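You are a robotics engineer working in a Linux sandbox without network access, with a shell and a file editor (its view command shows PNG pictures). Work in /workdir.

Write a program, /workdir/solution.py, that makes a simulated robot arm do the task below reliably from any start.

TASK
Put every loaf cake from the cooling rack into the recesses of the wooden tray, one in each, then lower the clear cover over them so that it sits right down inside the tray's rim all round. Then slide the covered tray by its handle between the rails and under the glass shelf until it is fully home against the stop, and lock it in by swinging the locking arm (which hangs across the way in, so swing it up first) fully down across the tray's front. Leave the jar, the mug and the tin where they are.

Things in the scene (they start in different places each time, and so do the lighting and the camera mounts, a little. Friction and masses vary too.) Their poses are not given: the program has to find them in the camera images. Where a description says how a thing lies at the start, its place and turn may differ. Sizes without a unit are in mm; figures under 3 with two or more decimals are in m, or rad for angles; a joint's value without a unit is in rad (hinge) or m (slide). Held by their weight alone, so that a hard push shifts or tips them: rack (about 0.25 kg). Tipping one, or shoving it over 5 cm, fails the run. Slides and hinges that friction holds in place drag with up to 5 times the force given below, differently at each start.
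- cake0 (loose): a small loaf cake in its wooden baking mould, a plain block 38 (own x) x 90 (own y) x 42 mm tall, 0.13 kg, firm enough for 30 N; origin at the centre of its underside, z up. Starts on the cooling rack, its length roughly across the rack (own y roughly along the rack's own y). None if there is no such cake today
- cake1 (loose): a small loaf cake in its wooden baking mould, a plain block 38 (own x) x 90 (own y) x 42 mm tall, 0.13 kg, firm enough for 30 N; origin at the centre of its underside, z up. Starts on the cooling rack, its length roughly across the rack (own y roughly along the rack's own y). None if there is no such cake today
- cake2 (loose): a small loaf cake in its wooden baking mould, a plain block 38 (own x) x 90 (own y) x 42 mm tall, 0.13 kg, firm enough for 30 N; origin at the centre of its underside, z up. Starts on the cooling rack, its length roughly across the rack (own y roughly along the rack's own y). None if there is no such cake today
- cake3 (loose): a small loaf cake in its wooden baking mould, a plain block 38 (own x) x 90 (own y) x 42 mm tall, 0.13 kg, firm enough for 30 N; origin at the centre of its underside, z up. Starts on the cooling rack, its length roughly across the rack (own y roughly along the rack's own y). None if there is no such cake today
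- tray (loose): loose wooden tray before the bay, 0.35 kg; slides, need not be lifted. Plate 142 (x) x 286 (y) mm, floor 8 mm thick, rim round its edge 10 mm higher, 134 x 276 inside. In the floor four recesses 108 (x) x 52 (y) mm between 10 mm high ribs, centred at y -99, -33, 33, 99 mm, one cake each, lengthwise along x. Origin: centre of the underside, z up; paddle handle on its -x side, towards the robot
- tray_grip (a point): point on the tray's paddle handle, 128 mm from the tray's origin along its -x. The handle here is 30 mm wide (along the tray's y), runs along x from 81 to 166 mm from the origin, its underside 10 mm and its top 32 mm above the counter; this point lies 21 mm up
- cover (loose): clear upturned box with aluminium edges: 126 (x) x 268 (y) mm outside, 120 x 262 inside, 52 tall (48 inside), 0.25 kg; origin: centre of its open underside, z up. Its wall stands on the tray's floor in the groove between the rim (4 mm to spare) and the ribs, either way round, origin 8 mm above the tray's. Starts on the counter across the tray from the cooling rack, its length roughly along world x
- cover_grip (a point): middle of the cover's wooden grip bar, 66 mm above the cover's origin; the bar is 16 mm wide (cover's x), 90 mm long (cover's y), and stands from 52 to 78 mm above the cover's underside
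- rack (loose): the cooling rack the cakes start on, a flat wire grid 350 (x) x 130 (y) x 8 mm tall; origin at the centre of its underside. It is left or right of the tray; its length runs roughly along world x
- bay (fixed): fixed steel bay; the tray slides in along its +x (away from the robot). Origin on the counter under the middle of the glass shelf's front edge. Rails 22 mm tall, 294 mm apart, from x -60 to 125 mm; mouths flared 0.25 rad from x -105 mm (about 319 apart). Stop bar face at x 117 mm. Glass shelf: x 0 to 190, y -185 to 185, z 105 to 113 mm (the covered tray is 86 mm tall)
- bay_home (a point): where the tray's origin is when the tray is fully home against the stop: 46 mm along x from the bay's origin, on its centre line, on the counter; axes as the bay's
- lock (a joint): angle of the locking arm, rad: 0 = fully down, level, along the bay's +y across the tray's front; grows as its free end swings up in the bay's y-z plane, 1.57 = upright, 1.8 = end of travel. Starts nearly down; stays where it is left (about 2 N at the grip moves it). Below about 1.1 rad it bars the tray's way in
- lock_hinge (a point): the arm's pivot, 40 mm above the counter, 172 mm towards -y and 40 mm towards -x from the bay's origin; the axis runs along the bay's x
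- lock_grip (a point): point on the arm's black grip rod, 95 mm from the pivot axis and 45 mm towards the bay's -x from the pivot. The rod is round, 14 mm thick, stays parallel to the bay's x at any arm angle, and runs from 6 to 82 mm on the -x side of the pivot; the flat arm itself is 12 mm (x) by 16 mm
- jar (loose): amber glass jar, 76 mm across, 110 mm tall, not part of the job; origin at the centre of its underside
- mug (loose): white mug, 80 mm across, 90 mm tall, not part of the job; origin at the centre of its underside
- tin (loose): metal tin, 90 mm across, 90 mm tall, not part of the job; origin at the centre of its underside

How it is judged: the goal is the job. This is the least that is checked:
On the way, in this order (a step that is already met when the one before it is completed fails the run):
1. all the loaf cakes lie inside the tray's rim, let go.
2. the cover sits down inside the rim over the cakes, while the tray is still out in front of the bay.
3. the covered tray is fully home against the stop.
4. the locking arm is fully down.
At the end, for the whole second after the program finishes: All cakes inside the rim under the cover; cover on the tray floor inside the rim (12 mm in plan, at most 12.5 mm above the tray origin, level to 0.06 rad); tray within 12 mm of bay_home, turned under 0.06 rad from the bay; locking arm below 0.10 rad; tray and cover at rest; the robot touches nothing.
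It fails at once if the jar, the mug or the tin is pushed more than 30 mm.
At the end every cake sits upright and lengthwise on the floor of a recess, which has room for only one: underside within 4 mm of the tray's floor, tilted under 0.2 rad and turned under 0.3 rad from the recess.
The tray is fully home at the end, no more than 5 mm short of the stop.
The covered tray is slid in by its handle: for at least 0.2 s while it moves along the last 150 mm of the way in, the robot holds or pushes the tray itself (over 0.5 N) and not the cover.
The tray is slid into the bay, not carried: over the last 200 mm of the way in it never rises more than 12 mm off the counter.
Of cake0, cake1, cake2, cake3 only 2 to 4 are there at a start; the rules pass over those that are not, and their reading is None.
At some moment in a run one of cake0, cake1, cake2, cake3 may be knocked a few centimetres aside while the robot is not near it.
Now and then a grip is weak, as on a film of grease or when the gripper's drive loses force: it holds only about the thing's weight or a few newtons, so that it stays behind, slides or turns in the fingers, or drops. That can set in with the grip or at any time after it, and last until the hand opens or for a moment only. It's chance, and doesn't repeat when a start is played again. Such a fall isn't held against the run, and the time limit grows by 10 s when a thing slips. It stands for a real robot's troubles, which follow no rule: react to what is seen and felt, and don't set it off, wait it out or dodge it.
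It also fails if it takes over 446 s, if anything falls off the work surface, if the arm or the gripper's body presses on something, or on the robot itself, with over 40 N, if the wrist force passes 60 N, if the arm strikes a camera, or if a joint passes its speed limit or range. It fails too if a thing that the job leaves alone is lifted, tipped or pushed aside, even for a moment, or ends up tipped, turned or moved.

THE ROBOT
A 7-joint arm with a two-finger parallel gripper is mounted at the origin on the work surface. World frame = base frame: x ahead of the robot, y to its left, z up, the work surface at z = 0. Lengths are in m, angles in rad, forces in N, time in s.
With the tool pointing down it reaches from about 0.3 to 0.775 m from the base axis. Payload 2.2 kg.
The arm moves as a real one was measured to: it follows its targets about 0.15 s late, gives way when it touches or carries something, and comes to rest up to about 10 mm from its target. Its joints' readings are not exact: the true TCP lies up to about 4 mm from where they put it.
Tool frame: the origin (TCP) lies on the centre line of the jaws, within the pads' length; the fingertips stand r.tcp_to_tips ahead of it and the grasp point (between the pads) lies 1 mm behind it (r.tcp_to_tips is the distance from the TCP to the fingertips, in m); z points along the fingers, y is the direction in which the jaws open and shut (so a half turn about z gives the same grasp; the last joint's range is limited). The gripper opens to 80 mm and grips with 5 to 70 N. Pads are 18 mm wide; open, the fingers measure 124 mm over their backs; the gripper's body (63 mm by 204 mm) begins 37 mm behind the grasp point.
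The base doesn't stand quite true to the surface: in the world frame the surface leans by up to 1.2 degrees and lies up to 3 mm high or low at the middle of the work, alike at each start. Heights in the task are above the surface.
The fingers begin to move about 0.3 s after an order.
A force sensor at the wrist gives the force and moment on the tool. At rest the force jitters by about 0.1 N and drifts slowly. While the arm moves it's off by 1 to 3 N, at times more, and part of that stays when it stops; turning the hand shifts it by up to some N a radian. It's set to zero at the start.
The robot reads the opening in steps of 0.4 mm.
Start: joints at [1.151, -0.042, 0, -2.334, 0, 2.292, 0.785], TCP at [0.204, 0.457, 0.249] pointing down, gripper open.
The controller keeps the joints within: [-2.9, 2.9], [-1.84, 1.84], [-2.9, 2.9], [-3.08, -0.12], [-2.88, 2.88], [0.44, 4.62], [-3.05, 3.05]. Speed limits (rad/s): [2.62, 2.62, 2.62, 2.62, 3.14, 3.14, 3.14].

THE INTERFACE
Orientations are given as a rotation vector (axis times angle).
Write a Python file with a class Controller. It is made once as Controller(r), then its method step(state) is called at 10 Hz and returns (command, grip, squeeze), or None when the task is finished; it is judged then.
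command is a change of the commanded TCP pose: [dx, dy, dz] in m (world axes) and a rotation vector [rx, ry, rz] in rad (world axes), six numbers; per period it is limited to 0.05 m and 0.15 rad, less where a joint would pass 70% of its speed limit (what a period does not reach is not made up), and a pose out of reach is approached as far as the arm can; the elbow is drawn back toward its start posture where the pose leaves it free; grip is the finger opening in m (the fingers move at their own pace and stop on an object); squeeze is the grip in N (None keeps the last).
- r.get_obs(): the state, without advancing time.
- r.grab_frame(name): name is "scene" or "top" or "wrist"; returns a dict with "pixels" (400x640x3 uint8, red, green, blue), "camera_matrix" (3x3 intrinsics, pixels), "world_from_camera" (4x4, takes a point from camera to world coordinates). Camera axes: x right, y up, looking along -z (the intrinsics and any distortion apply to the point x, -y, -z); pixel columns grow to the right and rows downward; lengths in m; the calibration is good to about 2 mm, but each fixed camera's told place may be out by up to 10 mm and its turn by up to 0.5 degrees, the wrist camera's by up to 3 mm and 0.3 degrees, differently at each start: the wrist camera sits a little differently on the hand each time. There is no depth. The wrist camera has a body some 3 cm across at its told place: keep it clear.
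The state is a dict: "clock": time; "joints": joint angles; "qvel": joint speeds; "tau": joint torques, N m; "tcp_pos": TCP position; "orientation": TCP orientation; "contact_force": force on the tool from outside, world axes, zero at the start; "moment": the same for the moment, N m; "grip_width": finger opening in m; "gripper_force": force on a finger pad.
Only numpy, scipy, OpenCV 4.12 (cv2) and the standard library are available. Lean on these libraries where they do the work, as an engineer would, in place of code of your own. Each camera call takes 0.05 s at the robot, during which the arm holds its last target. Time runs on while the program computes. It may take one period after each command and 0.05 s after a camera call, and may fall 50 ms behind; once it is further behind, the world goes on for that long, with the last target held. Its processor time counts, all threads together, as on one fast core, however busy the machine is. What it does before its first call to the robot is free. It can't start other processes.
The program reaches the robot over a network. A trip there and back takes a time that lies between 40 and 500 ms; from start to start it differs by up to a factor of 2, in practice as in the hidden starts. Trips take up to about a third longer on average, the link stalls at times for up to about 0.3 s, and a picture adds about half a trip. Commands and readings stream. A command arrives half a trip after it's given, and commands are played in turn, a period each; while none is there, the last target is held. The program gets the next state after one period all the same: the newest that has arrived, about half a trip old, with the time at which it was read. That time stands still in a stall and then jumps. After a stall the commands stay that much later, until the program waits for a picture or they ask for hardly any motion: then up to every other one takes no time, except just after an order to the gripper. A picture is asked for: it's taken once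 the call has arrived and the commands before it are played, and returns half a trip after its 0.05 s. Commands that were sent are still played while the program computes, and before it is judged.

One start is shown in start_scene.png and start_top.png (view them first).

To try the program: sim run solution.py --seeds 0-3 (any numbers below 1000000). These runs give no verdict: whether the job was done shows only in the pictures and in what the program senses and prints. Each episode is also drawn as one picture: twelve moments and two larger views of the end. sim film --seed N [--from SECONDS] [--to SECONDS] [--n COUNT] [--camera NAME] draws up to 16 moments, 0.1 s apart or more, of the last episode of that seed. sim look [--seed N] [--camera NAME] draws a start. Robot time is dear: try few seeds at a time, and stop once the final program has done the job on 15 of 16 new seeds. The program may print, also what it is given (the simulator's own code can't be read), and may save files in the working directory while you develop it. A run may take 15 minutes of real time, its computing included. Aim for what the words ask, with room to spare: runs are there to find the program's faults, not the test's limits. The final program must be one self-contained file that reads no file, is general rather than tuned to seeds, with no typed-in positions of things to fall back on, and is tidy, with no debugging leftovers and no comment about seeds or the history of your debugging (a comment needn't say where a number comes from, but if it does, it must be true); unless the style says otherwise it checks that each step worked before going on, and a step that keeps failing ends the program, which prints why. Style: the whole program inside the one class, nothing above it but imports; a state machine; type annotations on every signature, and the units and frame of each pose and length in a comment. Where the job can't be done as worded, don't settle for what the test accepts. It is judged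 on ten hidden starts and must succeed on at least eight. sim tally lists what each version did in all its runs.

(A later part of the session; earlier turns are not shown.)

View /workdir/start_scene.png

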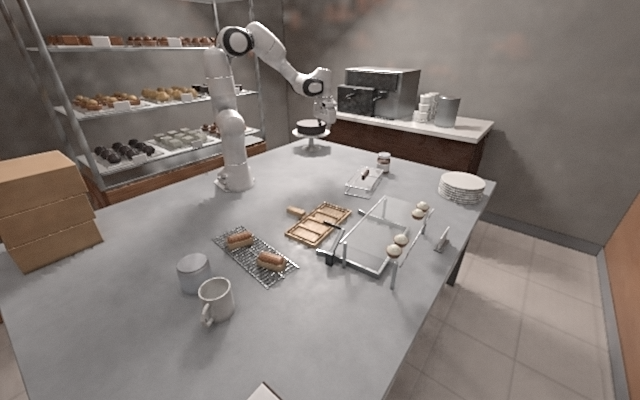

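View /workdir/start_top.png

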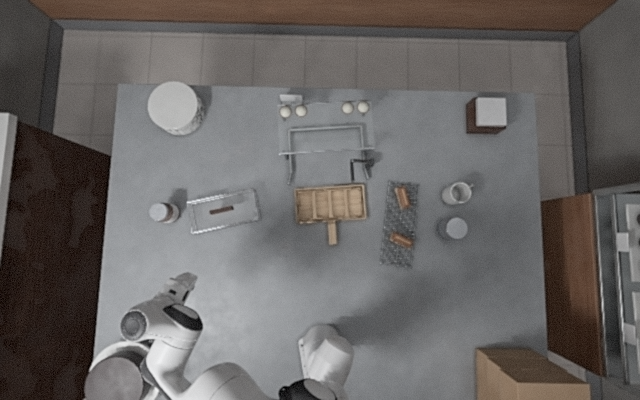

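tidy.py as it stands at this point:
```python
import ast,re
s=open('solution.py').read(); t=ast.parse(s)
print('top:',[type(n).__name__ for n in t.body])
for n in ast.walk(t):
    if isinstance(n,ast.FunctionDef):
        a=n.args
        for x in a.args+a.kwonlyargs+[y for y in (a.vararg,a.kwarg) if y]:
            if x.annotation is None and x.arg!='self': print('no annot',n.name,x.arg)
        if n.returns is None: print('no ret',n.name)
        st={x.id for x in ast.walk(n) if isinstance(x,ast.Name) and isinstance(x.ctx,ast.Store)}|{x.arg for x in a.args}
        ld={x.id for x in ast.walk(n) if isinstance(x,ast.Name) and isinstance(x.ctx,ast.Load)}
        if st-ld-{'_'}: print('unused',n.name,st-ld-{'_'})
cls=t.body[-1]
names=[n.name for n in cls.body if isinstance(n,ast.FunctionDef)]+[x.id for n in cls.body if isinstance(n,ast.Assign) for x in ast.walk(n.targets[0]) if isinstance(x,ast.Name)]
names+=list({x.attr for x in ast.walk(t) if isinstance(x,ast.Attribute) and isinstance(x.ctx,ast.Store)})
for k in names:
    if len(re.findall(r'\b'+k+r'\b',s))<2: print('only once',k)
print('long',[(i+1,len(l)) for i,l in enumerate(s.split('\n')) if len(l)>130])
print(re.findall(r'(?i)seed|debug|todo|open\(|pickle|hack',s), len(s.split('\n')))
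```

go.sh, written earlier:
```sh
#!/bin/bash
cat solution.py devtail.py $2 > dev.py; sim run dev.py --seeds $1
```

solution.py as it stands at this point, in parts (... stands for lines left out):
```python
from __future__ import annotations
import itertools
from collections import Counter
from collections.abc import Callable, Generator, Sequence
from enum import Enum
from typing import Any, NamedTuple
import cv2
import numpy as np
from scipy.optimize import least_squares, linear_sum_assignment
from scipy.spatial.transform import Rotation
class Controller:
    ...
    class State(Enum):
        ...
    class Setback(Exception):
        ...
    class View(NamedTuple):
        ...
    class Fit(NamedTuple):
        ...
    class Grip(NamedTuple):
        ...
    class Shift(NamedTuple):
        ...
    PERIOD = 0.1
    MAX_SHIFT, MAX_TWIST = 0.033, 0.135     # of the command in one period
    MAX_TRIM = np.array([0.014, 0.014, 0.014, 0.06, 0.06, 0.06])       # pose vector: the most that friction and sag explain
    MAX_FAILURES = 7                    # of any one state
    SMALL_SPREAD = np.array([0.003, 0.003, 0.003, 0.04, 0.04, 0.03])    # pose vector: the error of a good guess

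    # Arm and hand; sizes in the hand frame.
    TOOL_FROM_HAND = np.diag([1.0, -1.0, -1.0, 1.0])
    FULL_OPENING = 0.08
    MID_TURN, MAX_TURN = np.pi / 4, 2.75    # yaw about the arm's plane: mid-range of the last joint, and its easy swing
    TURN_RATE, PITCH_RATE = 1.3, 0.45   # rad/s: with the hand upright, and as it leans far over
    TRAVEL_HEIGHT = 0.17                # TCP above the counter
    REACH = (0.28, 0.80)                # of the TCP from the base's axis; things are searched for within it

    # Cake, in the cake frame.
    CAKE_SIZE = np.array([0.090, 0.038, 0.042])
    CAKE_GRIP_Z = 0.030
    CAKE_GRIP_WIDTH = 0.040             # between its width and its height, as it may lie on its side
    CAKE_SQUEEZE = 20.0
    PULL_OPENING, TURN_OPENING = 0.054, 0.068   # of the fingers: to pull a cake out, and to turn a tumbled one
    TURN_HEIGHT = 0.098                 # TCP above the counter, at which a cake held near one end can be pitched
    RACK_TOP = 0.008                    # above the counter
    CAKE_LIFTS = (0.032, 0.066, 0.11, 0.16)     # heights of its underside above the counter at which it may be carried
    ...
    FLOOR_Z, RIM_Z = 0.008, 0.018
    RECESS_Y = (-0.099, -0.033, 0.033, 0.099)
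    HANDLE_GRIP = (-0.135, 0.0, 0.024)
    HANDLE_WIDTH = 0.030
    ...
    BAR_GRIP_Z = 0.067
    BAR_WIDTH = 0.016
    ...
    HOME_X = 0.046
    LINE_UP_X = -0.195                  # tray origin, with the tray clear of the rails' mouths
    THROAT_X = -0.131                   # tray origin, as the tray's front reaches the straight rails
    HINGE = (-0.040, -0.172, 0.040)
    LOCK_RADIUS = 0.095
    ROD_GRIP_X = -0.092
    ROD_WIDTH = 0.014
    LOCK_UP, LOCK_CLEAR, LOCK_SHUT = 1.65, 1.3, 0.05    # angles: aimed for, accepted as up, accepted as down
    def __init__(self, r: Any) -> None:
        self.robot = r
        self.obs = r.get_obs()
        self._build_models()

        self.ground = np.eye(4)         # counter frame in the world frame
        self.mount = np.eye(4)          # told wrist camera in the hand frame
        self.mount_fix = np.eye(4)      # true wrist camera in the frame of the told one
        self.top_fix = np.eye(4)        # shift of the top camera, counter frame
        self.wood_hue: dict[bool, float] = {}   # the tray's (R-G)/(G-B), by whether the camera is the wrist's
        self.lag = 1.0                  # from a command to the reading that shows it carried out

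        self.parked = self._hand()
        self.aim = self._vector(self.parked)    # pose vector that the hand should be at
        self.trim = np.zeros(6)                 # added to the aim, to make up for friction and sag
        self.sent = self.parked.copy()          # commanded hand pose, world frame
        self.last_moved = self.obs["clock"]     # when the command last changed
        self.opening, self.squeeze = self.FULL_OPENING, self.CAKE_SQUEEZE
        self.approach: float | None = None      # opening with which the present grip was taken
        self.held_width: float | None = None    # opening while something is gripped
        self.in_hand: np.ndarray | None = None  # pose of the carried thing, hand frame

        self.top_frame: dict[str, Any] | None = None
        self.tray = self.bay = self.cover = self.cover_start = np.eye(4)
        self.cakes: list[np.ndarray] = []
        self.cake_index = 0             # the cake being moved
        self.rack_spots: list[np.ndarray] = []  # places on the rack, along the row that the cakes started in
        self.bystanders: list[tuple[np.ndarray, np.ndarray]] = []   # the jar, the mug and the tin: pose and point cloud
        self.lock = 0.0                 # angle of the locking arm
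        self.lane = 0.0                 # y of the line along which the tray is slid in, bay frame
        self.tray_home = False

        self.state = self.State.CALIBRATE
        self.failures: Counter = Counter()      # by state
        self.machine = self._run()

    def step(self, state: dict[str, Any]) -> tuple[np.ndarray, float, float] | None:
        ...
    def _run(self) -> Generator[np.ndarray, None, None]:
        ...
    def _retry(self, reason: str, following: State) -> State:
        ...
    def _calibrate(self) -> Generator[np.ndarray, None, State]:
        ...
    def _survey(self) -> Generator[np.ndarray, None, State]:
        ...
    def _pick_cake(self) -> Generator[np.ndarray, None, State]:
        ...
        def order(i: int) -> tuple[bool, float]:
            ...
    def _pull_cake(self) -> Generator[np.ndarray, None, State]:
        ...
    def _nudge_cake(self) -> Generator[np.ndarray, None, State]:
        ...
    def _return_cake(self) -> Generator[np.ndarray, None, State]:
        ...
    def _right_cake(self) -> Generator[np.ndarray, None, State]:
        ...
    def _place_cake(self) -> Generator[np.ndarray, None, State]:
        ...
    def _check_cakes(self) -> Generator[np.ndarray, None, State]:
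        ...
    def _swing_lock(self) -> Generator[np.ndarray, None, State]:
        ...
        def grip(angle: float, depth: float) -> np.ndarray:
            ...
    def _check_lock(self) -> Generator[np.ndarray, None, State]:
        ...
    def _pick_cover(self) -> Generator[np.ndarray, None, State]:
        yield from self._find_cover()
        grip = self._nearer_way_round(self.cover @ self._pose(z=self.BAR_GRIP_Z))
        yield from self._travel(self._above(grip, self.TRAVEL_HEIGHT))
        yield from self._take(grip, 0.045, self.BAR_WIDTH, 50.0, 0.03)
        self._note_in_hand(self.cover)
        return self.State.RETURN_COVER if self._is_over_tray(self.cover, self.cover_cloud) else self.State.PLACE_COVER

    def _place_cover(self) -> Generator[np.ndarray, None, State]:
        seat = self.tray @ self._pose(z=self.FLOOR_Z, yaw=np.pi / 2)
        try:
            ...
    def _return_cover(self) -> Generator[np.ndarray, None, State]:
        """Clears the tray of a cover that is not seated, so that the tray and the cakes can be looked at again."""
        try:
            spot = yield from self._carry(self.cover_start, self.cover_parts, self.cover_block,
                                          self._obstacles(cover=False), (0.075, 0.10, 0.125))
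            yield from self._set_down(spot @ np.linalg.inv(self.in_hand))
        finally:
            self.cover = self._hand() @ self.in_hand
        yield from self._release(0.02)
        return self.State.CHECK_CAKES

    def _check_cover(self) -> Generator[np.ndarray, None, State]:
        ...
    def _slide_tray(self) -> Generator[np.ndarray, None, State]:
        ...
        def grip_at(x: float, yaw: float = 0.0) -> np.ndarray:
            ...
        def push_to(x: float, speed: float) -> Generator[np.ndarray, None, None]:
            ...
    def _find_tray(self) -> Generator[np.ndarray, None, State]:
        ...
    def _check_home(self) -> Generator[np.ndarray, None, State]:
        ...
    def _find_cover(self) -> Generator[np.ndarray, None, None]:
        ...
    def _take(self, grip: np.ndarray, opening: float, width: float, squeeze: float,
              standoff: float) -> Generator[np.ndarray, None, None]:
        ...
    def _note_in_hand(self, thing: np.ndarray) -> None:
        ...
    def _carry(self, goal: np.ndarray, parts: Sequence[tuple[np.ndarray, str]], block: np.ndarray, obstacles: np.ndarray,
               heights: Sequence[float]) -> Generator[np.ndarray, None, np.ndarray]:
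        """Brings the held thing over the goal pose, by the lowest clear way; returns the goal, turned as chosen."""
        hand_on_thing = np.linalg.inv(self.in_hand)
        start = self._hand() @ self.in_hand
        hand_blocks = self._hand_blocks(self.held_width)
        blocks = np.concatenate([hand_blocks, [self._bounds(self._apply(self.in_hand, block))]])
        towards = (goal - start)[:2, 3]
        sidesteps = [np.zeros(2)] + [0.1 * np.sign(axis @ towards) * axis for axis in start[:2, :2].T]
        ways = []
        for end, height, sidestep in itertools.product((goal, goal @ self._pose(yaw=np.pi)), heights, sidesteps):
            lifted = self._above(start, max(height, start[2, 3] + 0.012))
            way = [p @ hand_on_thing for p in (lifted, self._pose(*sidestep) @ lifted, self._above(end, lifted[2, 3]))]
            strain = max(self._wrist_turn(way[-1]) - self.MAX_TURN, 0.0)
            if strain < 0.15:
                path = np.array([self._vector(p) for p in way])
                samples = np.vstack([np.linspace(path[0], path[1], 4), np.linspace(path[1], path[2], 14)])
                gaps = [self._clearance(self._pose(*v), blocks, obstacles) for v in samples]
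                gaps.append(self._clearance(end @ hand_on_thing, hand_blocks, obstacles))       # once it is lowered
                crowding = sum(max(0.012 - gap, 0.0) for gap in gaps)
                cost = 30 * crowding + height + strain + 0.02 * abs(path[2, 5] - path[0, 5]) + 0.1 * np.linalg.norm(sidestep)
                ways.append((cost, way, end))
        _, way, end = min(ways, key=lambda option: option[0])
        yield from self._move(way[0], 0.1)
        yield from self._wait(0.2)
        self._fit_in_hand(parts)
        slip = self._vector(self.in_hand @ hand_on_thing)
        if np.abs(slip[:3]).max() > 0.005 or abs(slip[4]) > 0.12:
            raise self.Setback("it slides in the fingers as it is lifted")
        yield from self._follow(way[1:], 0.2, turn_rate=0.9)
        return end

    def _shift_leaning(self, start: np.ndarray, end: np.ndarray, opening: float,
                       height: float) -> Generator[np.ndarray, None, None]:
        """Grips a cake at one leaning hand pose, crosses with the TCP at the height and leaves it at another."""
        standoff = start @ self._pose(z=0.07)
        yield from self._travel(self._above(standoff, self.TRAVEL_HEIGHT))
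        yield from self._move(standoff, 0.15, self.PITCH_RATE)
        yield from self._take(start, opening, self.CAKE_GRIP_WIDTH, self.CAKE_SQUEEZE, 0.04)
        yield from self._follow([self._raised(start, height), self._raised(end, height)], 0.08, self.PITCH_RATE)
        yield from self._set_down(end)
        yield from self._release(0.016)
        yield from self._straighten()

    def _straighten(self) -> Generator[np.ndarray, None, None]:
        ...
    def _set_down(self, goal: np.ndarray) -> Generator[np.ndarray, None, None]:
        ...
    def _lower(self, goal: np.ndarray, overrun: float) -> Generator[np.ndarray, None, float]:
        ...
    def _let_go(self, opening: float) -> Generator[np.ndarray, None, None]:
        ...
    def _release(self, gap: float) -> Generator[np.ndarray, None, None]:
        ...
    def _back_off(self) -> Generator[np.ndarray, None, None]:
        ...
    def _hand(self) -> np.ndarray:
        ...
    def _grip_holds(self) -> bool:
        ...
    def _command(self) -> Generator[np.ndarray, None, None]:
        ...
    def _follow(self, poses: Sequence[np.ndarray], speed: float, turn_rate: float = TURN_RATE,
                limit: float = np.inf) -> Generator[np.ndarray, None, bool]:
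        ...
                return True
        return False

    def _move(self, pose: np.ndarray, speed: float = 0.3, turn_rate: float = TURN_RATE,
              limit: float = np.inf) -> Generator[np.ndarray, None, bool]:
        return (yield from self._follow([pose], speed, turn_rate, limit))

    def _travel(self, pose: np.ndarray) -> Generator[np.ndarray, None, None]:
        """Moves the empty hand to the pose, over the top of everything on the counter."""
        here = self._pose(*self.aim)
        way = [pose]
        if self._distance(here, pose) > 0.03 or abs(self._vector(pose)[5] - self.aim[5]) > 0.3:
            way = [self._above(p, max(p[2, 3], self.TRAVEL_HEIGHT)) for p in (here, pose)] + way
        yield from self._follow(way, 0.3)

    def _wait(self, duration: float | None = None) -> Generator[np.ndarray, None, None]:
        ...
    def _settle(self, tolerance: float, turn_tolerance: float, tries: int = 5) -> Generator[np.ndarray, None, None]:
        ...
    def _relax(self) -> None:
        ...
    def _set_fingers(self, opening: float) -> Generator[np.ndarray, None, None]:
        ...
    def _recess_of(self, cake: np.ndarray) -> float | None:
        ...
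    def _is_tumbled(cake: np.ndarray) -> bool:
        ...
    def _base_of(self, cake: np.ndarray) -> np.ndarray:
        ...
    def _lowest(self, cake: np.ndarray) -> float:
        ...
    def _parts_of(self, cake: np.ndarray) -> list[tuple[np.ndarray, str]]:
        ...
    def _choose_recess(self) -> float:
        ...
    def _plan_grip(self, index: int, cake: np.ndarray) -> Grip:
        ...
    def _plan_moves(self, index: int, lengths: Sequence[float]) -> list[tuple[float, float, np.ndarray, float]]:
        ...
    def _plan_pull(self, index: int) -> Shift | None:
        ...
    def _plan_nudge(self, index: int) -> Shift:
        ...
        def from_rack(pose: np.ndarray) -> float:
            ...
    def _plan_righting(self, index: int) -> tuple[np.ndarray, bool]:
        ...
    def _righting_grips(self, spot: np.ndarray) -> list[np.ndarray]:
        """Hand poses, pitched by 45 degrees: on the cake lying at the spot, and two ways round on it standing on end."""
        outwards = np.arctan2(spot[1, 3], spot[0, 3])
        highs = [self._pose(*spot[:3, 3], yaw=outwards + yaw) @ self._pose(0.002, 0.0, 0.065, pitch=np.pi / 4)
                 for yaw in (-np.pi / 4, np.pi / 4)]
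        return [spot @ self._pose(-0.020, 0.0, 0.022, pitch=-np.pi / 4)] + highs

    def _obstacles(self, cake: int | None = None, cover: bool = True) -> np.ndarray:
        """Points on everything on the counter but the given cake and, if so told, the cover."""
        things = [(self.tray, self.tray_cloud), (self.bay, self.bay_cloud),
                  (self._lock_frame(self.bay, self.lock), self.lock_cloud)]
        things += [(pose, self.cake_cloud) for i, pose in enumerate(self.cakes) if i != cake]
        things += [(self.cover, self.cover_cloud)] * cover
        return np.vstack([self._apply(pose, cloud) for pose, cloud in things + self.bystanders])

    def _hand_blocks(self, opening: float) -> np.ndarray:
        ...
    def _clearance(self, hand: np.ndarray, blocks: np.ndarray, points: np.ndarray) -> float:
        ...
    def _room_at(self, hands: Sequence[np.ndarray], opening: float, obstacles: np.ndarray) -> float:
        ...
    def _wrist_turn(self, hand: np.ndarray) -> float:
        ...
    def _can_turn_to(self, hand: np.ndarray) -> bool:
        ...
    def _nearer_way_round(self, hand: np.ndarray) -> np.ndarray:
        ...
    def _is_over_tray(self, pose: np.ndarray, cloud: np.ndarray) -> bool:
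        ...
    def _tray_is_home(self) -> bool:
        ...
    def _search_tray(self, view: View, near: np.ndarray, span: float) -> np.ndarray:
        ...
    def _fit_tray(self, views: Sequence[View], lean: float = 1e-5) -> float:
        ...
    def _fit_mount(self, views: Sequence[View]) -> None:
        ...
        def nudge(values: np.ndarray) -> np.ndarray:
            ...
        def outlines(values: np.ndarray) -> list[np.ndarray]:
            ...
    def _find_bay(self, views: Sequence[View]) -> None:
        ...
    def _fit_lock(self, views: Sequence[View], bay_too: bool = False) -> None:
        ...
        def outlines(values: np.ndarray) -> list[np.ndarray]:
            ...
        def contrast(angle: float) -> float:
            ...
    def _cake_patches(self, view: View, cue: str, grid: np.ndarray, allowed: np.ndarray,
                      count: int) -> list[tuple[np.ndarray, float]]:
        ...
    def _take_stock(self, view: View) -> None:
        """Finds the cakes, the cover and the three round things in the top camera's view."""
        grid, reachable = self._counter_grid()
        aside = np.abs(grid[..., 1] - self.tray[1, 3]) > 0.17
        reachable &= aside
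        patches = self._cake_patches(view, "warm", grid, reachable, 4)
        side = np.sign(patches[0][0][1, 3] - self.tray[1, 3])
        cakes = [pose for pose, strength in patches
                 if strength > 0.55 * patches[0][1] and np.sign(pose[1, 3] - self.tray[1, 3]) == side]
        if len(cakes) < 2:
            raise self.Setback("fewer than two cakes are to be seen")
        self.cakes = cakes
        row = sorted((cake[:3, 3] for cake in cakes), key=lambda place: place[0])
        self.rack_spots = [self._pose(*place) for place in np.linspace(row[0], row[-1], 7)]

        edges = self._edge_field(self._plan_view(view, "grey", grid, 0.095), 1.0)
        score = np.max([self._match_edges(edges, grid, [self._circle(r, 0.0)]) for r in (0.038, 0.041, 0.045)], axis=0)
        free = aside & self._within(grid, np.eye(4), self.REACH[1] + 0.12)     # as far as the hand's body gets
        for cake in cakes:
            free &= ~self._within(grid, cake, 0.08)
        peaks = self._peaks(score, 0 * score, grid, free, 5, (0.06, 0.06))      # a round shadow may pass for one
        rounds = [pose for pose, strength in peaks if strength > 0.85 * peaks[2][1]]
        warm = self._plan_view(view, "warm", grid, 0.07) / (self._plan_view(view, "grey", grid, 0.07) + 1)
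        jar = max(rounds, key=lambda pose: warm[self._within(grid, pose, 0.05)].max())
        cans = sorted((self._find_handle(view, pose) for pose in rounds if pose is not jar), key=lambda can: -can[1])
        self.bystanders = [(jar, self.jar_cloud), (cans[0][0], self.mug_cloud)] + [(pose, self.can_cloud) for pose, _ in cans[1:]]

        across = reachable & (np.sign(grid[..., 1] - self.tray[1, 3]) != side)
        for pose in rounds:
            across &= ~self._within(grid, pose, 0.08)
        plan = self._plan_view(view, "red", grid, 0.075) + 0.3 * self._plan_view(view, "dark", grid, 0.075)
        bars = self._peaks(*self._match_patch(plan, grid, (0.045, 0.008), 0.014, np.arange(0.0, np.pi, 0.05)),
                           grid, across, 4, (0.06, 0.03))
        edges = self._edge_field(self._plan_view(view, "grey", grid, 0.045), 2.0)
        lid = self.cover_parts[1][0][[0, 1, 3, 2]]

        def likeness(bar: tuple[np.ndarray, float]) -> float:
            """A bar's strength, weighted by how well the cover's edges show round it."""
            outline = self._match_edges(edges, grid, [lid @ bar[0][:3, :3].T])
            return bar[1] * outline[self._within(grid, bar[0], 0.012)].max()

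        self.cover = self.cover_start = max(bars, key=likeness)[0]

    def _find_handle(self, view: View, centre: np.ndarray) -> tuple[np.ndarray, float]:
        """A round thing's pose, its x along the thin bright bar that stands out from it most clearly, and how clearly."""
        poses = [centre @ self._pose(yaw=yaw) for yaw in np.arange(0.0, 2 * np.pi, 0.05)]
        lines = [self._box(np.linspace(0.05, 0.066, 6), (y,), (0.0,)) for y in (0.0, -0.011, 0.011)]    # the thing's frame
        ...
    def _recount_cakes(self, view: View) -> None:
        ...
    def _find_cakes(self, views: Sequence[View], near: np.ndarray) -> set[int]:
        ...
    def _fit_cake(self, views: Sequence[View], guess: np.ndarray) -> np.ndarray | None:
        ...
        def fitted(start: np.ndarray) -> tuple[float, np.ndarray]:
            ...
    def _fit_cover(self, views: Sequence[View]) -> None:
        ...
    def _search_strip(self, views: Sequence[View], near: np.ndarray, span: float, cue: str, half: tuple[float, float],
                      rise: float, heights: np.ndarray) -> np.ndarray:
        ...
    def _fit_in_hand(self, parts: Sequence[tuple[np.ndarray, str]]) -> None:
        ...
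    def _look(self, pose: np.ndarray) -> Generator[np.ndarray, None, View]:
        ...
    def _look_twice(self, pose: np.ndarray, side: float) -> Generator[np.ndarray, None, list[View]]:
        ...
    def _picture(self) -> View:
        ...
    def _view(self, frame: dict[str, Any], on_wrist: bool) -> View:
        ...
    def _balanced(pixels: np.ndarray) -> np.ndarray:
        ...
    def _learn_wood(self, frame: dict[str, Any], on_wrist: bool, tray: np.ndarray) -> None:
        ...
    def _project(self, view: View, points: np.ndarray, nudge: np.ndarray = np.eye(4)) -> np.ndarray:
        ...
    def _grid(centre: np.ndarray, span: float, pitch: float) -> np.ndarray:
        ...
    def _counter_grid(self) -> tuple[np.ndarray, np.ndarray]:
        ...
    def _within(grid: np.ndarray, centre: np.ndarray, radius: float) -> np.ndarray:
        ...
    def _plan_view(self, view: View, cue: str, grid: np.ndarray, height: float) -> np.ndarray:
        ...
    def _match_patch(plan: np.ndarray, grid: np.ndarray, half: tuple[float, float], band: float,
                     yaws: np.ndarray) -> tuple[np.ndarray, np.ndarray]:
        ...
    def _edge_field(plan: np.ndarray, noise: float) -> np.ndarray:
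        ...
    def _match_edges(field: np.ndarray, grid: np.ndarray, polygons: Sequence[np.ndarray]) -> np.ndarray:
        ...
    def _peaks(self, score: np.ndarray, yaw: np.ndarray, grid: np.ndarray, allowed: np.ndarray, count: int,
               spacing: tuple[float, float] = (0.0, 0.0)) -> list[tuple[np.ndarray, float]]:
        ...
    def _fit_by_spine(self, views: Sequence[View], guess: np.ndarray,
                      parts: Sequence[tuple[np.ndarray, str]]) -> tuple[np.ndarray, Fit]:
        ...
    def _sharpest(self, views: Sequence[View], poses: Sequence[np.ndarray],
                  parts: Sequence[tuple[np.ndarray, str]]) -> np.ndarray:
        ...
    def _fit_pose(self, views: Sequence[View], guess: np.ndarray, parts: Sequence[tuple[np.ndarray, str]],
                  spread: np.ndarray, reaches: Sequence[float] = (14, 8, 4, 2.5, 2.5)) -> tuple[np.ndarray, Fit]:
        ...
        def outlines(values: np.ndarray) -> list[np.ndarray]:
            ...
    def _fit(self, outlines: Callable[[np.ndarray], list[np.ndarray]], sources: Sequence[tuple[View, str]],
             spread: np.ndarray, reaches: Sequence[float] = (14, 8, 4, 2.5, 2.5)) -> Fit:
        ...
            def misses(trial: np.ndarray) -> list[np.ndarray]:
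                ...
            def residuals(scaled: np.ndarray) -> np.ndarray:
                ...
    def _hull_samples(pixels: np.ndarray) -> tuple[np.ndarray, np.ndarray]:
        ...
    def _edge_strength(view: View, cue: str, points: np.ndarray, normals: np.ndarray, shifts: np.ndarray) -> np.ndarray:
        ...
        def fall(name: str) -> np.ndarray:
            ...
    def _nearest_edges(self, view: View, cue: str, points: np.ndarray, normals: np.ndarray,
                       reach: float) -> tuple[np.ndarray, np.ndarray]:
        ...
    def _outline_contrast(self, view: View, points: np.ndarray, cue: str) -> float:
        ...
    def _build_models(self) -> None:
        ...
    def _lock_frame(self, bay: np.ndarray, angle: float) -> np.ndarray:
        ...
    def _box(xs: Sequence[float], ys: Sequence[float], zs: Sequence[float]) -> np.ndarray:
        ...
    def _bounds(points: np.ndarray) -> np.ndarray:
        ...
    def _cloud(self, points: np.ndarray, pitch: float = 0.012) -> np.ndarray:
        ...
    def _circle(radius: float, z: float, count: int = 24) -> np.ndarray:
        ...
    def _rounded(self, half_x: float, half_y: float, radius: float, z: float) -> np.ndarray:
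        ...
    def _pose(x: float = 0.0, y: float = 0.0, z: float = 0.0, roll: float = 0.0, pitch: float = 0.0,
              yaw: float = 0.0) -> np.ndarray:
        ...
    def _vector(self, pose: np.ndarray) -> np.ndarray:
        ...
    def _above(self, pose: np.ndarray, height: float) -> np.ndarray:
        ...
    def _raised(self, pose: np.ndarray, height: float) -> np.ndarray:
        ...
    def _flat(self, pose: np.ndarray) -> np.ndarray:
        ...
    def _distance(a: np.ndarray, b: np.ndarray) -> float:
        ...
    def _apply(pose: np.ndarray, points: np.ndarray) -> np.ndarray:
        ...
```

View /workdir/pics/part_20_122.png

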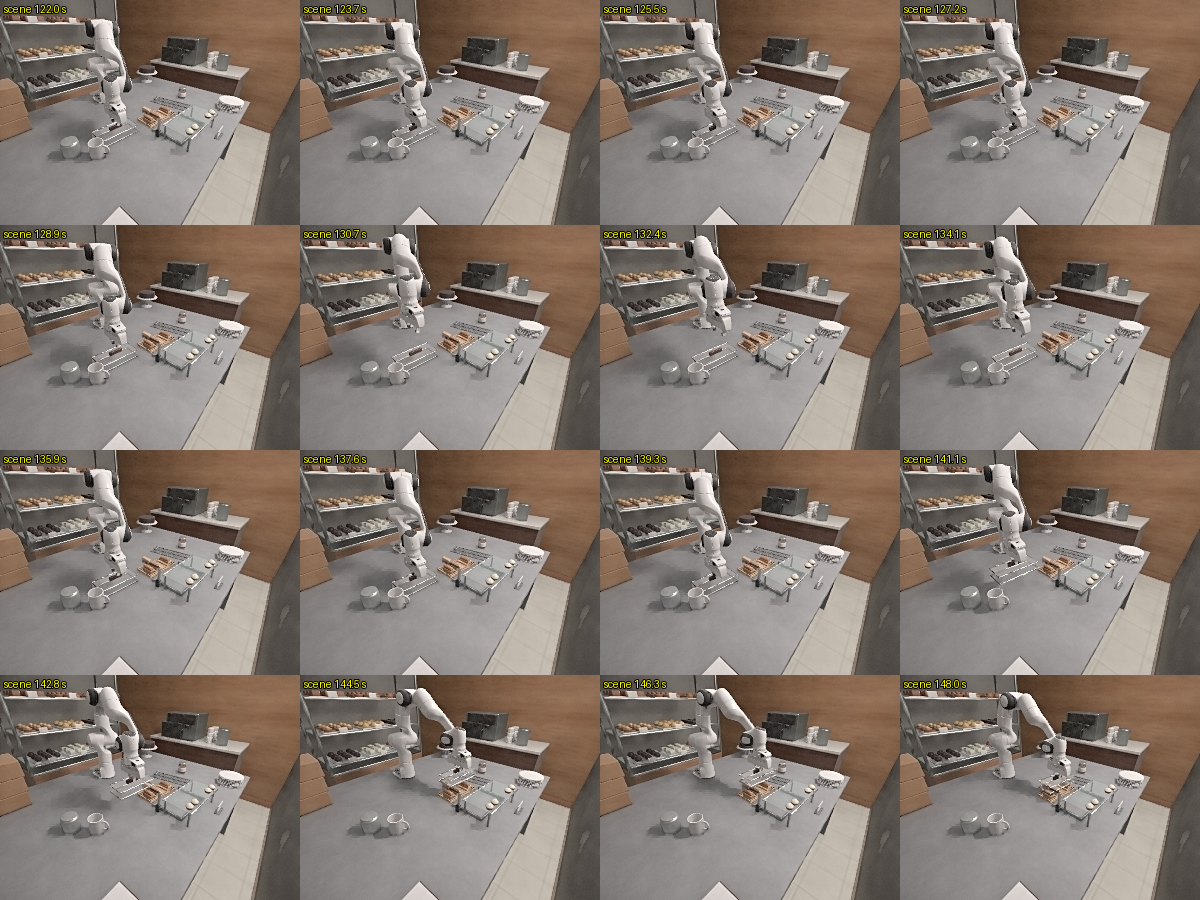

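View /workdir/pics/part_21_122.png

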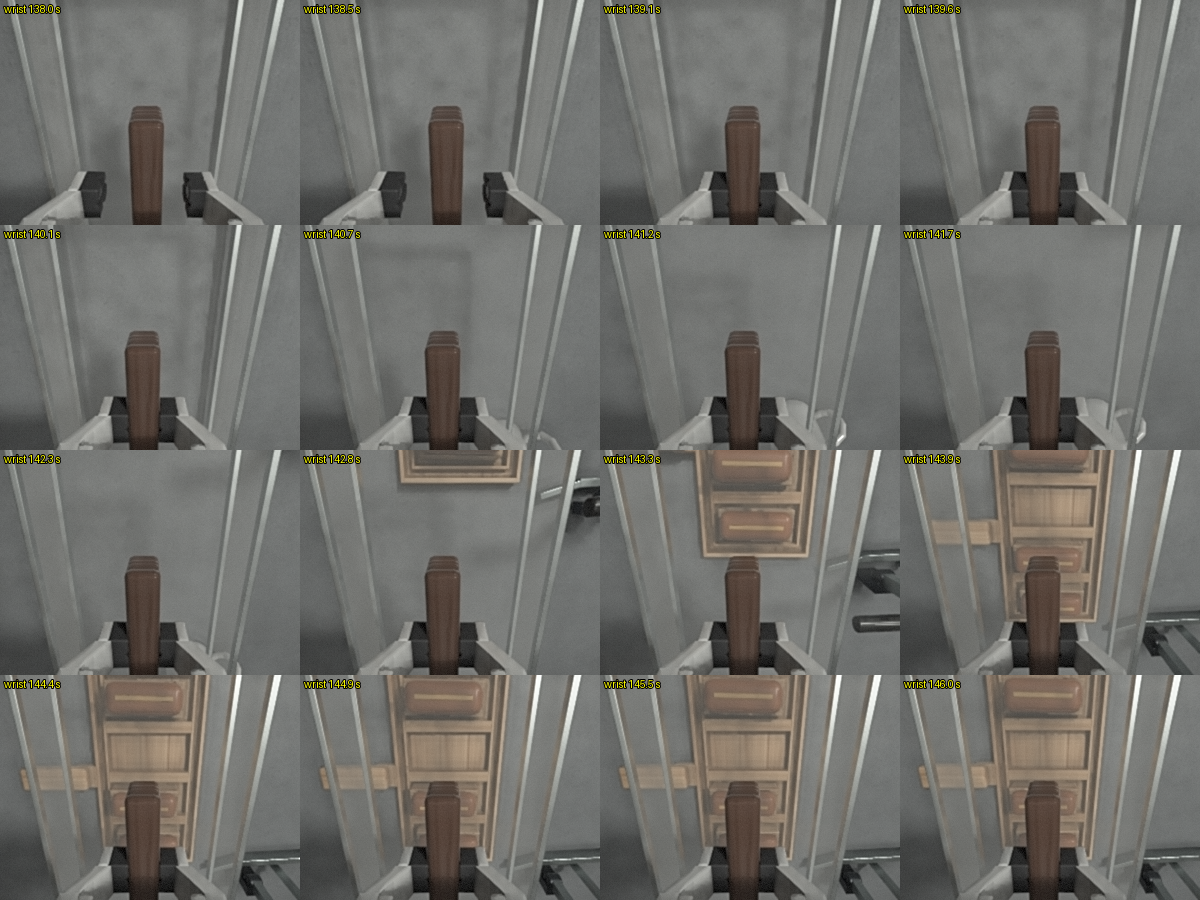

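```bash
cd /workdir && for t in "120 139.4" "139.8 140.1" "140.3 140.5" "140.7 140.9" "141.3 143"; do set -- $t; sim film --seed 122 --from $1 --to $2 --n 2 --camera scene; done | grep -o "/work.*png" > p.txt; python3 - <<'EOF'
import cv2,numpy as np
I=[]
for p in open('/workdir/p.txt').read().split():
    im=cv2.imread(p)
    for x in (im[:,:600],im[:,600:]):
        t=cv2.resize(x[230:335,150:280],None,fx=3,fy=3,interpolation=cv2.INTER_CUBIC); t[:18,:110]=x[:18,:110]; I.append(t)
ref=cv2.cvtColor(I[0],6)
J=[np.dstack([ref,ref,cv2.cvtColor(i,6)]) for i in I]
cv2.imwrite('/workdir/m.png',np.vstack([np.hstack(I[:5]),np.hstack(J[:5]),np.hstack(I[5:]),np.hstack(J[5:])]))
EOF
```

View /workdir/m.png

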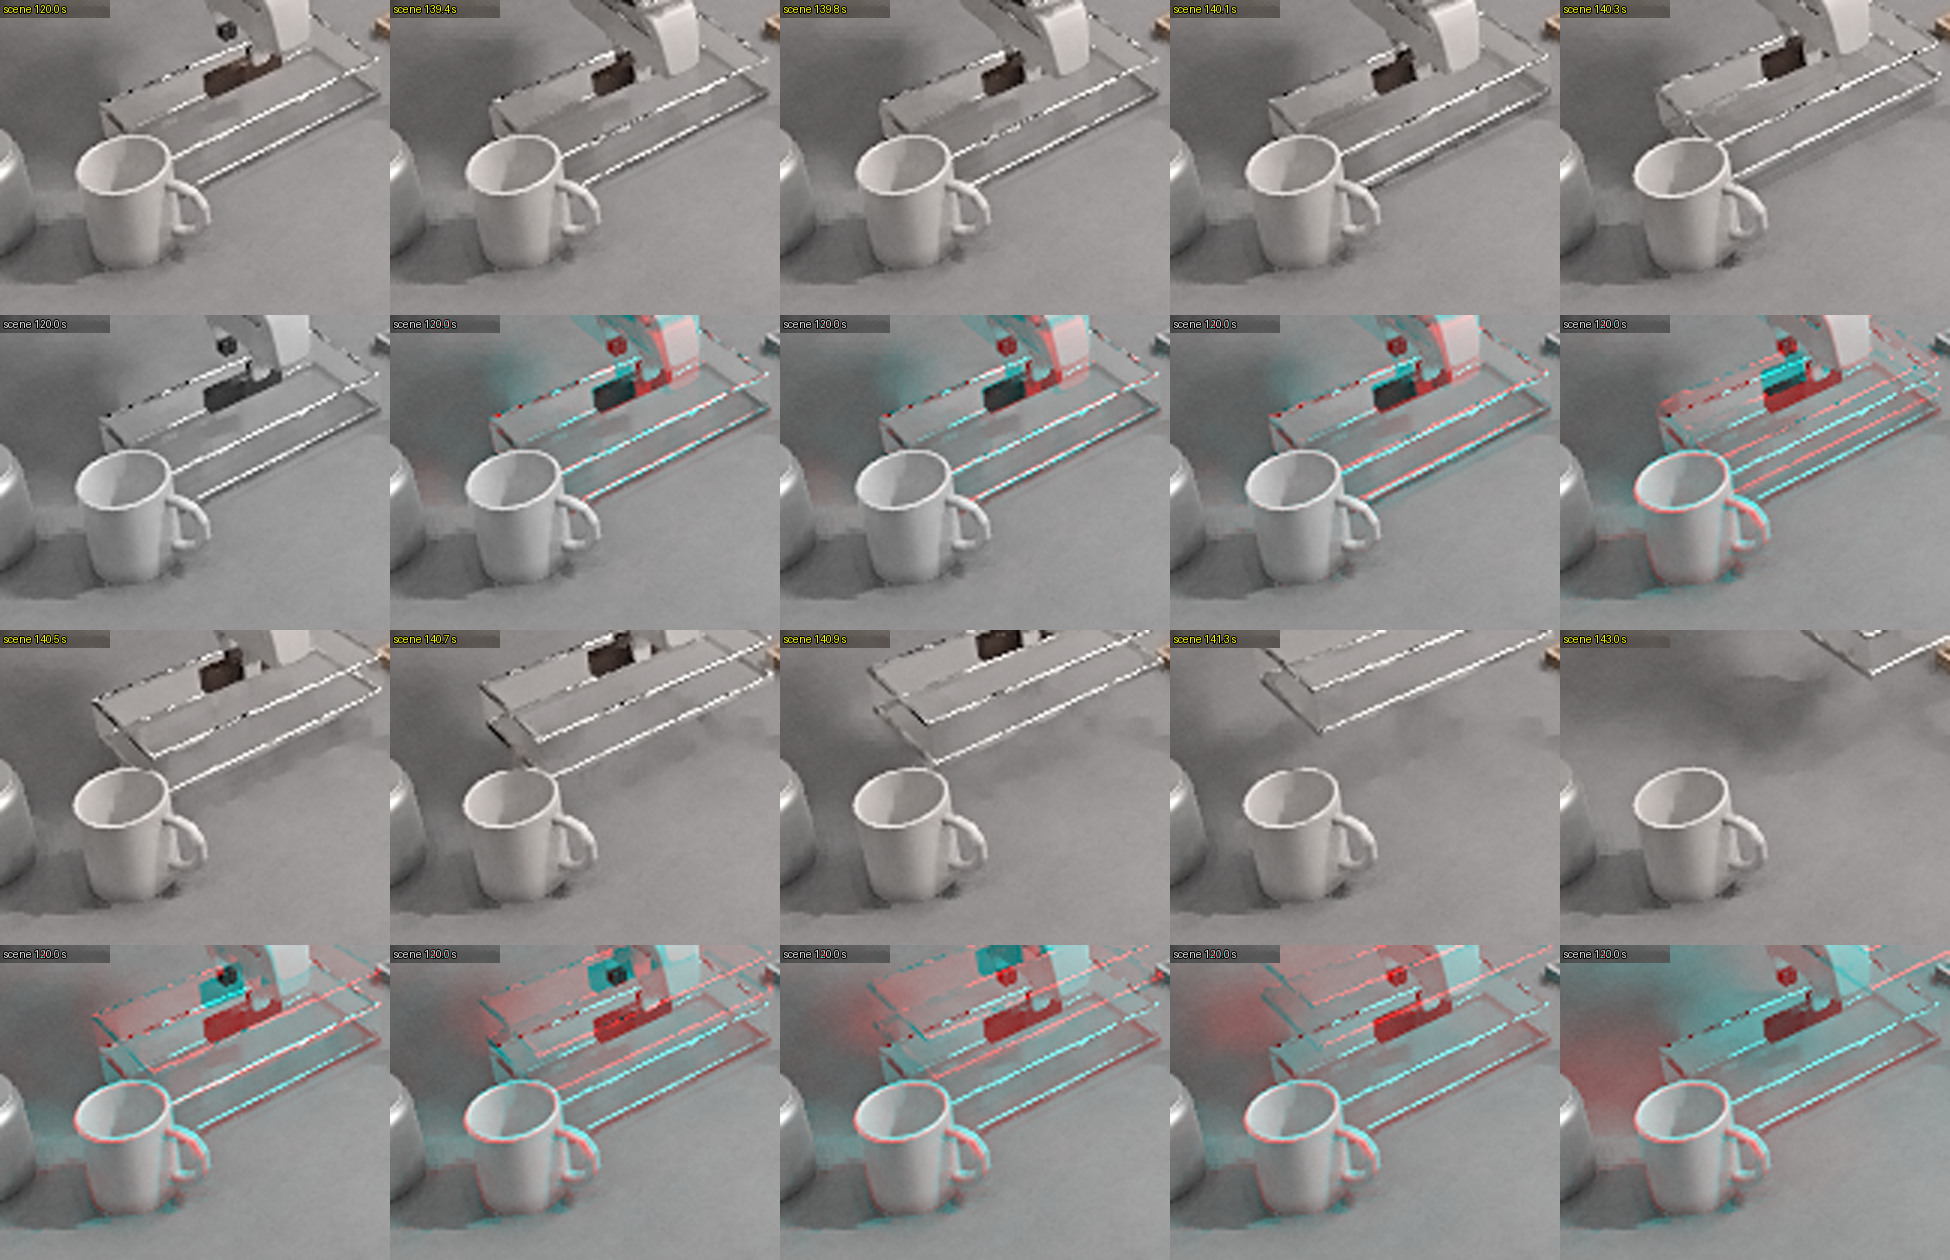

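```bash
cd /workdir && cat lg.py; sed -n 1,60p devtail.py; ls -t data/*.pkl | head -12
```

```text
import sys,pickle,numpy as np
np.set_printoptions(precision=1,suppress=True,linewidth=200)
L,F=pickle.load(open(f'data/{sys.argv[1]}.pkl','rb'))
a,b=map(float,sys.argv[2:4]); k=int(sys.argv[4]) if len(sys.argv)>4 else 2
for st,aim,h,op,cur in [l for l in L if a<=l[0]['clock']<=b][::k]:
    print('%.1f'%st['clock'],aim[[0,1,2,5]]*1000,(h-aim)*1000,'F',st['contact_force'],'M',st['moment']*10,'w %.1f/%.0f gf %.1f'%(st['grip_width']*1000,op*1000,st['gripper_force']))


import pickle as _pk, os as _os, traceback as _tb
_Base = Controller
class _Rec:
    def __init__(s, r): s.r=r; s.tcp_to_tips=r.tcp_to_tips; s.frames=[]
    def get_obs(s): return s.r.get_obs()
    def grab_frame(s,n):
        f=dict(s.r.grab_frame(n)); f['name']=n; f['st']=s.r.get_obs(); f['fits']=[]; s.frames.append(f); return f
class Controller(_Base):
    def __init__(s,r):
        np.set_printoptions(precision=1,suppress=True,linewidth=200)
        s.rec=_Rec(r); s.log=[]; s.lines=[]; s.cur=''
        for n in ('_calibrate _survey _pick_cake _place_cake _check_cakes _swing_lock _find_tray _pick_cover _place_cover _return_cover _check_cover _slide_tray _lower_lock _back_off _right_cake _return_cake _pull_cake _nudge_cake _check_home _check_lock').split():
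            if hasattr(s,n): setattr(s,n,s._wrap(n,getattr(s,n)))
        super().__init__(s.rec)
    def tag(s): return '%06d'%(int(abs(s.rec.frames[0]['world_from_camera'][0,3])*1e8)%1000000)
    def say(s,*a):
        s.lines.append('%.1f '%s.obs['clock']+' '.join(map(str,a)))
        if s.rec.frames:
            with open('data/%s.txt'%s.tag(),'w') as f: f.write('\n'.join(s.lines)+'\n')
    def mm(s,T):
        v=s._vector(T); v[5]=(v[5]+np.pi)%(2*np.pi)-np.pi; return v*1000
    def _wrap(s,n,f):
        def g():
            s.cur=n; s.say('==',n)
            try: r=yield from f()
            except s.Setback as e: s.say('SETBACK',e); raise
            it=np.linalg.inv(s.tray)
            if n=='_calibrate': s.say('lag',round(s.lag,2),'ground',s.mm(s.ground),'fix',s.mm(s.mount_fix),'top',s.mm(s.top_fix)[:2],'tray',s.mm(s.tray),'bay',s.mm(s.bay),'rel',s.mm(np.linalg.inv(s.bay)@s.tray),'lock',round(s.lock,3),s.wood_hue)
            if n in('_check_cakes','_survey'): s.say(*[s.mm(it@c) for c in s.cakes]); s.fc=[s.mm(it@c) for c in s.cakes]
            if n=='_check_cover': s.say('cover',s.mm(it@s.cover)); s.fcov=s.mm(it@s.cover)
            if n in('_check_home','_check_lock','_find_tray','_slide_tray'): s.say('tray in bay',s.mm(np.linalg.inv(s.bay)@s.tray),'lock',round(s.lock,3))
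            return r
        return g
    def _view(s,frame,w):
        v=super()._view(frame,w); v.cues['_f']=frame
        frame['ctx']={k:getattr(s,k) for k in 'ground mount mount_fix top_fix wood_hue tray bay cover lock in_hand bystanders'.split()}; frame['ctx']['cakes']=list(s.cakes); frame['cur']=s.cur
        return v
    def _fit(s,outl,src,*a,**k):
        f=super()._fit(outl,src,*a,**k)
        for p,(v,c) in zip(outl(f.values),src): v.cues['_f']['fits'].append(p)
        s.say('  fit#%d'%(len(s.rec.frames)-1),[c for v,c in src][:3],(f.matched*100).astype(int),(f.visible*100).astype(int),f.values*1000)
        return f
    def _fit_in_hand(s,*a):
        super()._fit_in_hand(*a); s.say('  in hand',s.mm(s.in_hand))
    def _settle(s,*a,**k):
        t=s.obs['clock']; yield from super()._settle(*a,**k); s.say('  settle %.1fs'%(s.obs['clock']-t),(s._vector(s._hand())-s.aim)*1000,'trim',s.trim*1000)
    def _lower(s,*a,**k):
        f=s.obs['contact_force']; r=yield from super()._lower(*a,**k); s.say('  lowered %.1f'%(r*1000),s.obs['contact_force']-f,(s._vector(s._hand())-s.aim)*1000); return r
    def step(s,st):
        try: o=super().step(st)
        except Exception: print(_tb.format_exc()); o=None
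        s.log.append((st,s.aim.copy(),s._vector(s._hand()),s.opening,s.cur))
        if o is None or (st['clock']>440 and not hasattr(s,'dumped')):
            s.dumped=1
            tag='%06d'%(int(abs(s.rec.frames[0]['world_from_camera'][0,3])*1e8)%1000000)
            print('TAG',tag,'cakes',*getattr(s,'fc',[]),'cover',getattr(s,'fcov',None),'tray',s.mm(np.linalg.inv(s.bay)@s.tray),'lock',round(s.lock,3))
            open('data/%s.txt'%tag,'w').write('\n'.join(s.lines)+'\n')
            _pk.dump((s.log,s.rec.frames),open('data/%s.pkl'%tag,'wb'))
data/694106.pkl
data/656718.pkl
data/229235.pkl
data/783384.pkl
data/003993.pkl
data/063424.pkl
data/480883.pkl
data/472554.pkl
data/385238.pkl
data/627623.pkl
data/658341.pkl
data/485152.pkl
```

```bash
cd /workdir && cat > t19.py <<'EOF'
import sys,pickle,numpy as np
np.set_printoptions(precision=1,suppress=True,linewidth=220)
for tag in sys.argv[2:]:
    L,F=pickle.load(open(f'data/{tag}.pkl','rb'))
    for i in range(1,len(L)):
        if L[i][4]==sys.argv[1] and L[i-1][4]!=L[i][4]:
            h0=L[i][2]; r=h0[:2]/np.linalg.norm(h0[:2]); R=np.array([r,(-r[1],r[0])])
            D=np.array([[*(R@(l[2]-h0)[:2]),(l[2]-h0)[2],(l[2]-h0)[5]] for l in L[i:i+22]])*1000
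            k=[np.argmax(D[:,2]>z) for z in (1,10,30,55)]
            print(tag,'%.0f'%L[i][0]['clock'],h0[:2]*1000,'radial,tang,z,yaw:',*[D[j] for j in k])
EOF
python3 t19.py _place_cover 694106 656718 229235 783384 003993 063424 480883 472554 385238; python3 t19.py _place_cake 694106 656718 229235 783384 003993
```

```text
694106 198 [ 404.9 -350. ] radial,tang,z,yaw: [ 1.6  0.2  1.  -0.3] [ 8.9  0.3 15.  -0.2] [11.7  0.7 40.4  0.2] [11.3  1.  59.8  0.5]
694106 224 [ 413.5 -357.7] radial,tang,z,yaw: [5.2 0.1 5.2 0. ] [ 8.6  0.2 13.3  0.2] [10.8  0.7 33.7  0.9] [ 8.1  1.4 59.5  1.7]
656718 176 [381.6 295.1] radial,tang,z,yaw: [ 3.6 -0.   3.   0.3] [ 6.4 -0.2 59.9  0.9] [ 6.4 -0.2 59.9  0.9] [ 6.4 -0.2 59.9  0.9]
229235 138 [504.9 292.3] radial,tang,z,yaw: [ 2.6 -0.2  2.   0.6] [ 9.5 -0.2 17.3  1.4] [ 6.9 -0.2 59.   2.4] [ 6.9 -0.2 59.   2.4]
783384 112 [407.3 364.6] radial,tang,z,yaw: [ 4.9 -0.2  4.8  0.6] [ 8.1 -0.3 11.5  0.9] [11.4 -0.4 34.5  1.5] [11.6 -0.5 61.7  1.7]
003993 107 [416.1 427.9] radial,tang,z,yaw: [ 4.3 -0.   4.1  0.6] [ 8.2 -0.1 12.3  1. ] [11.2 -0.2 32.   1.6] [ 7.5 -0.2 58.5  1.9]
063424 144 [ 409.7 -378.4] radial,tang,z,yaw: [2.1 0.  1.5 2.4] [ 8.9  0.2 14.5  5. ] [ 7.4  2.1 61.4 12.9] [ 7.4  2.1 61.4 12.9]
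480883 112 [382.9 372.5] radial,tang,z,yaw: [4.  0.  3.6 0.5] [ 7.4  0.  10.3  0.9] [ 7.1  0.3 59.7  3.2] [ 7.1  0.3 59.7  3.2]
472554 103 [ 478.6 -341.2] radial,tang,z,yaw: [ 3.8 -0.1  3.4  2.1] [10.1  0.1 20.6  3.9] [11.3  0.4 32.   4.9] [ 7.3  0.7 60.   7.9]
385238 172 [ 480.3 -328.4] radial,tang,z,yaw: [ 5.7 -0.2  6.2  0.1] [ 8.9 -0.2 13.7 -0.1] [11.6  0.2 35.5 -0.1] [11.9  0.3 56.9  0. ]
694106 25 [441.4 318.8] radial,tang,z,yaw: [ 4.1 -0.2  3.8  0.9] [ 7.6 -0.3 10.   1.3] [ 8.2 -0.6 50.3  3.6] [0. 0. 0. 0.]
694106 123 [439.8 317.2] radial,tang,z,yaw: [ 3.3 -0.1  2.8  0.7] [ 8.1 -0.2 11.2  1. ] [13.3 -0.2 30.6  1.7] [0. 0. 0. 0.]
694106 151 [317.4 383.3] radial,tang,z,yaw: [  1.1  -5.   20.2 -14.3] [  1.1  -5.   20.2 -14.3] [ -11.6 -186.1   30.   757.8] [0. 0. 0. 0.]
656718 31 [ 374.7 -374.7] radial,tang,z,yaw: [ 5.  -0.1  4.5  0.9] [ 8.9  0.2 50.7  4.6] [ 8.9  0.2 50.7  4.6] [0. 0. 0. 0.]
656718 64 [ 288.5 -342.7] radial,tang,z,yaw: [ 8.4  0.  16.5  4.5] [ 8.4  0.  16.5  4.5] [48.1 34.2 30.6 11.9] [0. 0. 0. 0.]
656718 120 [ 508.4 -403.7] radial,tang,z,yaw: [4.5 0.1 4.3 0.1] [ 7.7 -0.  10.2 -0.1] [10.7  0.1 49.5 -1.5] [0. 0. 0. 0.]
229235 28 [ 605.  -356.4] radial,tang,z,yaw: [ 9.6 -0.1 16.6  5.4] [ 9.6 -0.1 16.6  5.4] [0. 0. 0. 0.] [0. 0. 0. 0.]
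229235 87 [ 479.8 -406.5] radial,tang,z,yaw: [ 9.2  0.7 15.6  4. ] [ 9.2  0.7 15.6  4. ] [0. 0. 0. 0.] [0. 0. 0. 0.]
783384 30 [ 573.1 -375.1] radial,tang,z,yaw: [ 9.1 -0.8 14.9 -3. ] [ 9.1 -0.8 14.9 -3. ] [0. 0. 0. 0.] [0. 0. 0. 0.]
783384 59 [ 450.7 -419.7] radial,tang,z,yaw: [ 9.5 -0.4 15.1 -0.3] [ 9.5 -0.4 15.1 -0.3] [0. 0. 0. 0.] [0. 0. 0. 0.]
003993 27 [ 534.9 -282.9] radial,tang,z,yaw: [ 1.9 -0.1  1.3  0.5] [ 8.1 -0.3 10.8  1.3] [ 9.2 -0.2 48.8  3.6] [0. 0. 0. 0.]
003993 56 [ 670.9 -283.9] radial,tang,z,yaw: [ 1.1 -0.   1.1  0. ] [ 8.5  0.1 14.5  0.2] [10.9  0.3 49.5  0.4] [0. 0. 0. 0.]
```

```bash
cd /workdir && cat > e13.py <<'EOF'
s=open('solution.py').read()
def rep(a,b):
    global s
    assert s.count(a)==1,(s.count(a),a)
    s=s.replace(a,b)
rep("""    TRAVEL_HEIGHT = 0.17 ""","""    LIFT_SWING = 0.011                  # how far the joints' friction takes the hand away from the base as it starts to rise
    TRAVEL_HEIGHT = 0.17 """)
rep("""        start = self._hand() @ self.in_hand
        hand_blocks""","""        start = self._drawn_back(self._pose(z=0.012) @ self._hand() @ self.in_hand, block, obstacles)
        hand_blocks""")
rep("max(height, start[2, 3] + 0.012))","max(height, start[2, 3]))")
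rep("""        yield from self._move(way[0], 0.1)
        yield from self._wait(0.2)""","""        yield from self._lift([start @ hand_on_thing, way[0]], 0.1)
        yield from self._wait(0.2)""")
rep("""        yield from self._follow([self._raised(start, height), self._raised(end, height)], 0.08, self.PITCH_RATE)
""","""        yield from self._lift([self._raised(start, height), self._raised(end, height)], 0.08, self.PITCH_RATE)
""")
rep("""    def _travel(self""",'''    def _lift(self, poses: Sequence[np.ndarray], speed: float,
              turn_rate: float = TURN_RATE) -> Generator[np.ndarray, None, None]:
        """Moves the hand, which has just come down to a grip, up through the poses without swinging outwards."""
        self.trim[:2] -= self.LIFT_SWING * self.aim[:2] / np.linalg.norm(self.aim[:2])
        yield from self._follow(poses, speed, turn_rate)

    def _travel(self''')
rep("""    def _obstacles(self""",'''    def _drawn_back(self, pose: np.ndarray, block: np.ndarray, obstacles: np.ndarray) -> np.ndarray:
        """A thing's pose, moved a little towards the most room if it is close to the jar, the mug or the tin."""
        bounds = self._bounds(block)[None]
        if min(self._clearance(pose, bounds, self._apply(*thing)) for thing in self.bystanders) > 0.015:
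            return pose
        options = [pose] + [self._pose(*step) @ pose for step in self._circle(0.015, 0.0)]
        return max(options, key=lambda option: self._clearance(option, bounds, obstacles))

    def _obstacles(self''')
rep("""        self._note_in_hand(self.cover)
        return self.State.RETURN_COVER if self._is_over_tray(self.cover, self.cover_cloud) else self.State.PLACE_COVER
""","""        self._note_in_hand(self.cover)
        if self._is_over_tray(self.cover, self.cover_cloud):
            return self.State.RETURN_COVER
        self.cover_spot = self._drawn_back(self._flat(self.cover), self.cover_block, self._obstacles(cover=False))
        return self.State.PLACE_COVER
""")
rep("""        self.tray = self.bay = self.cover = self.cover_start = np.eye(4)
""","""        self.tray = self.bay = self.cover = np.eye(4)
        self.cover_spot = np.eye(4)     # where the cover can be put back on the counter
""")
rep("self._carry(self.cover_start,","self._carry(self.cover_spot,")
rep("self.cover = self.cover_start = max","self.cover = self.cover_spot = max")
open('solution.py','w').write(s)
EOF
python3 e13.py && python3 tidy.py && ./go.sh 122 2>&1 | cut -c1-240 | tee o.txt; sim tally | tail -2; T=$(grep -o "TAG [0-9]*" o.txt | cut -c5-); python3 t19.py _place_cover $T;  python3 t19.py _place_cake $T
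```

```text
top: ['ImportFrom', 'Import', 'ImportFrom', 'ImportFrom', 'ImportFrom', 'ImportFrom', 'Import', 'Import', 'ImportFrom', 'ImportFrom', 'ClassDef']
only once __init__
long []
[] 1487
seed 122: ran (190.76 s, 9.78 s of it while the program computed)
  peaks (forces smoothed over 0.04 s; joint_speed as a share of its limit): {'wrist_N': 16.66, 'joint_speed': 0.5}
  printed:
    189 s: done; 3 cakes covered, tray 0.3 mm from the stop, locking arm at -0.01 rad
    TAG 601034 cakes [    2.5   -98.6     8.     13.     71.3 -3124.4] [  -6.1  -33.3    8.6   15.1   -6.1 3131.9] [  -4.6   97.2    8.6   -4.9   14.  3125.8] cover [  -0.5    0.3    8.    -1.2   -2.5 1574. ] tray [45.7  0.7 -0.1 -0.  -0.  
seed 122 drawn, picture: /workdir/pics/film_56_122.png
1 run
version 24, dev.py: 1 runs, on seeds 122; peak wrist force 17 N, highest fall 0 mm, largest shift of a thing to be left alone 0 mm
The program as it stands hasn't run.
601034 124 [ 468.5 -283.1] radial,tang,z,yaw: [-8.4 12.9  4.2  2. ] [-7.3 15.1 12.9  2.1] [-5.  15.7 34.   1.9] [-5.6 16.8 62.6  2.6]
601034 26 [425.6 317.6] radial,tang,z,yaw: [-1.9 -0.3  3.9  2.1] [ 1.3 -0.5 15.3  2.4] [-2.4 -0.7 50.   4. ] [0. 0. 0. 0.]
601034 53 [529.1 347.4] radial,tang,z,yaw: [-2.1  1.2 15.5  4.9] [-2.1  1.2 15.5  4.9] [0. 0. 0. 0.] [0. 0. 0. 0.]
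601034 77 [623.7 448.9] radial,tang,z,yaw: [ -3.2 -10.4  17.8 -18.5] [ -3.2 -10.4  17.8 -18.5] [0. 0. 0. 0.] [0. 0. 0. 0.]
```

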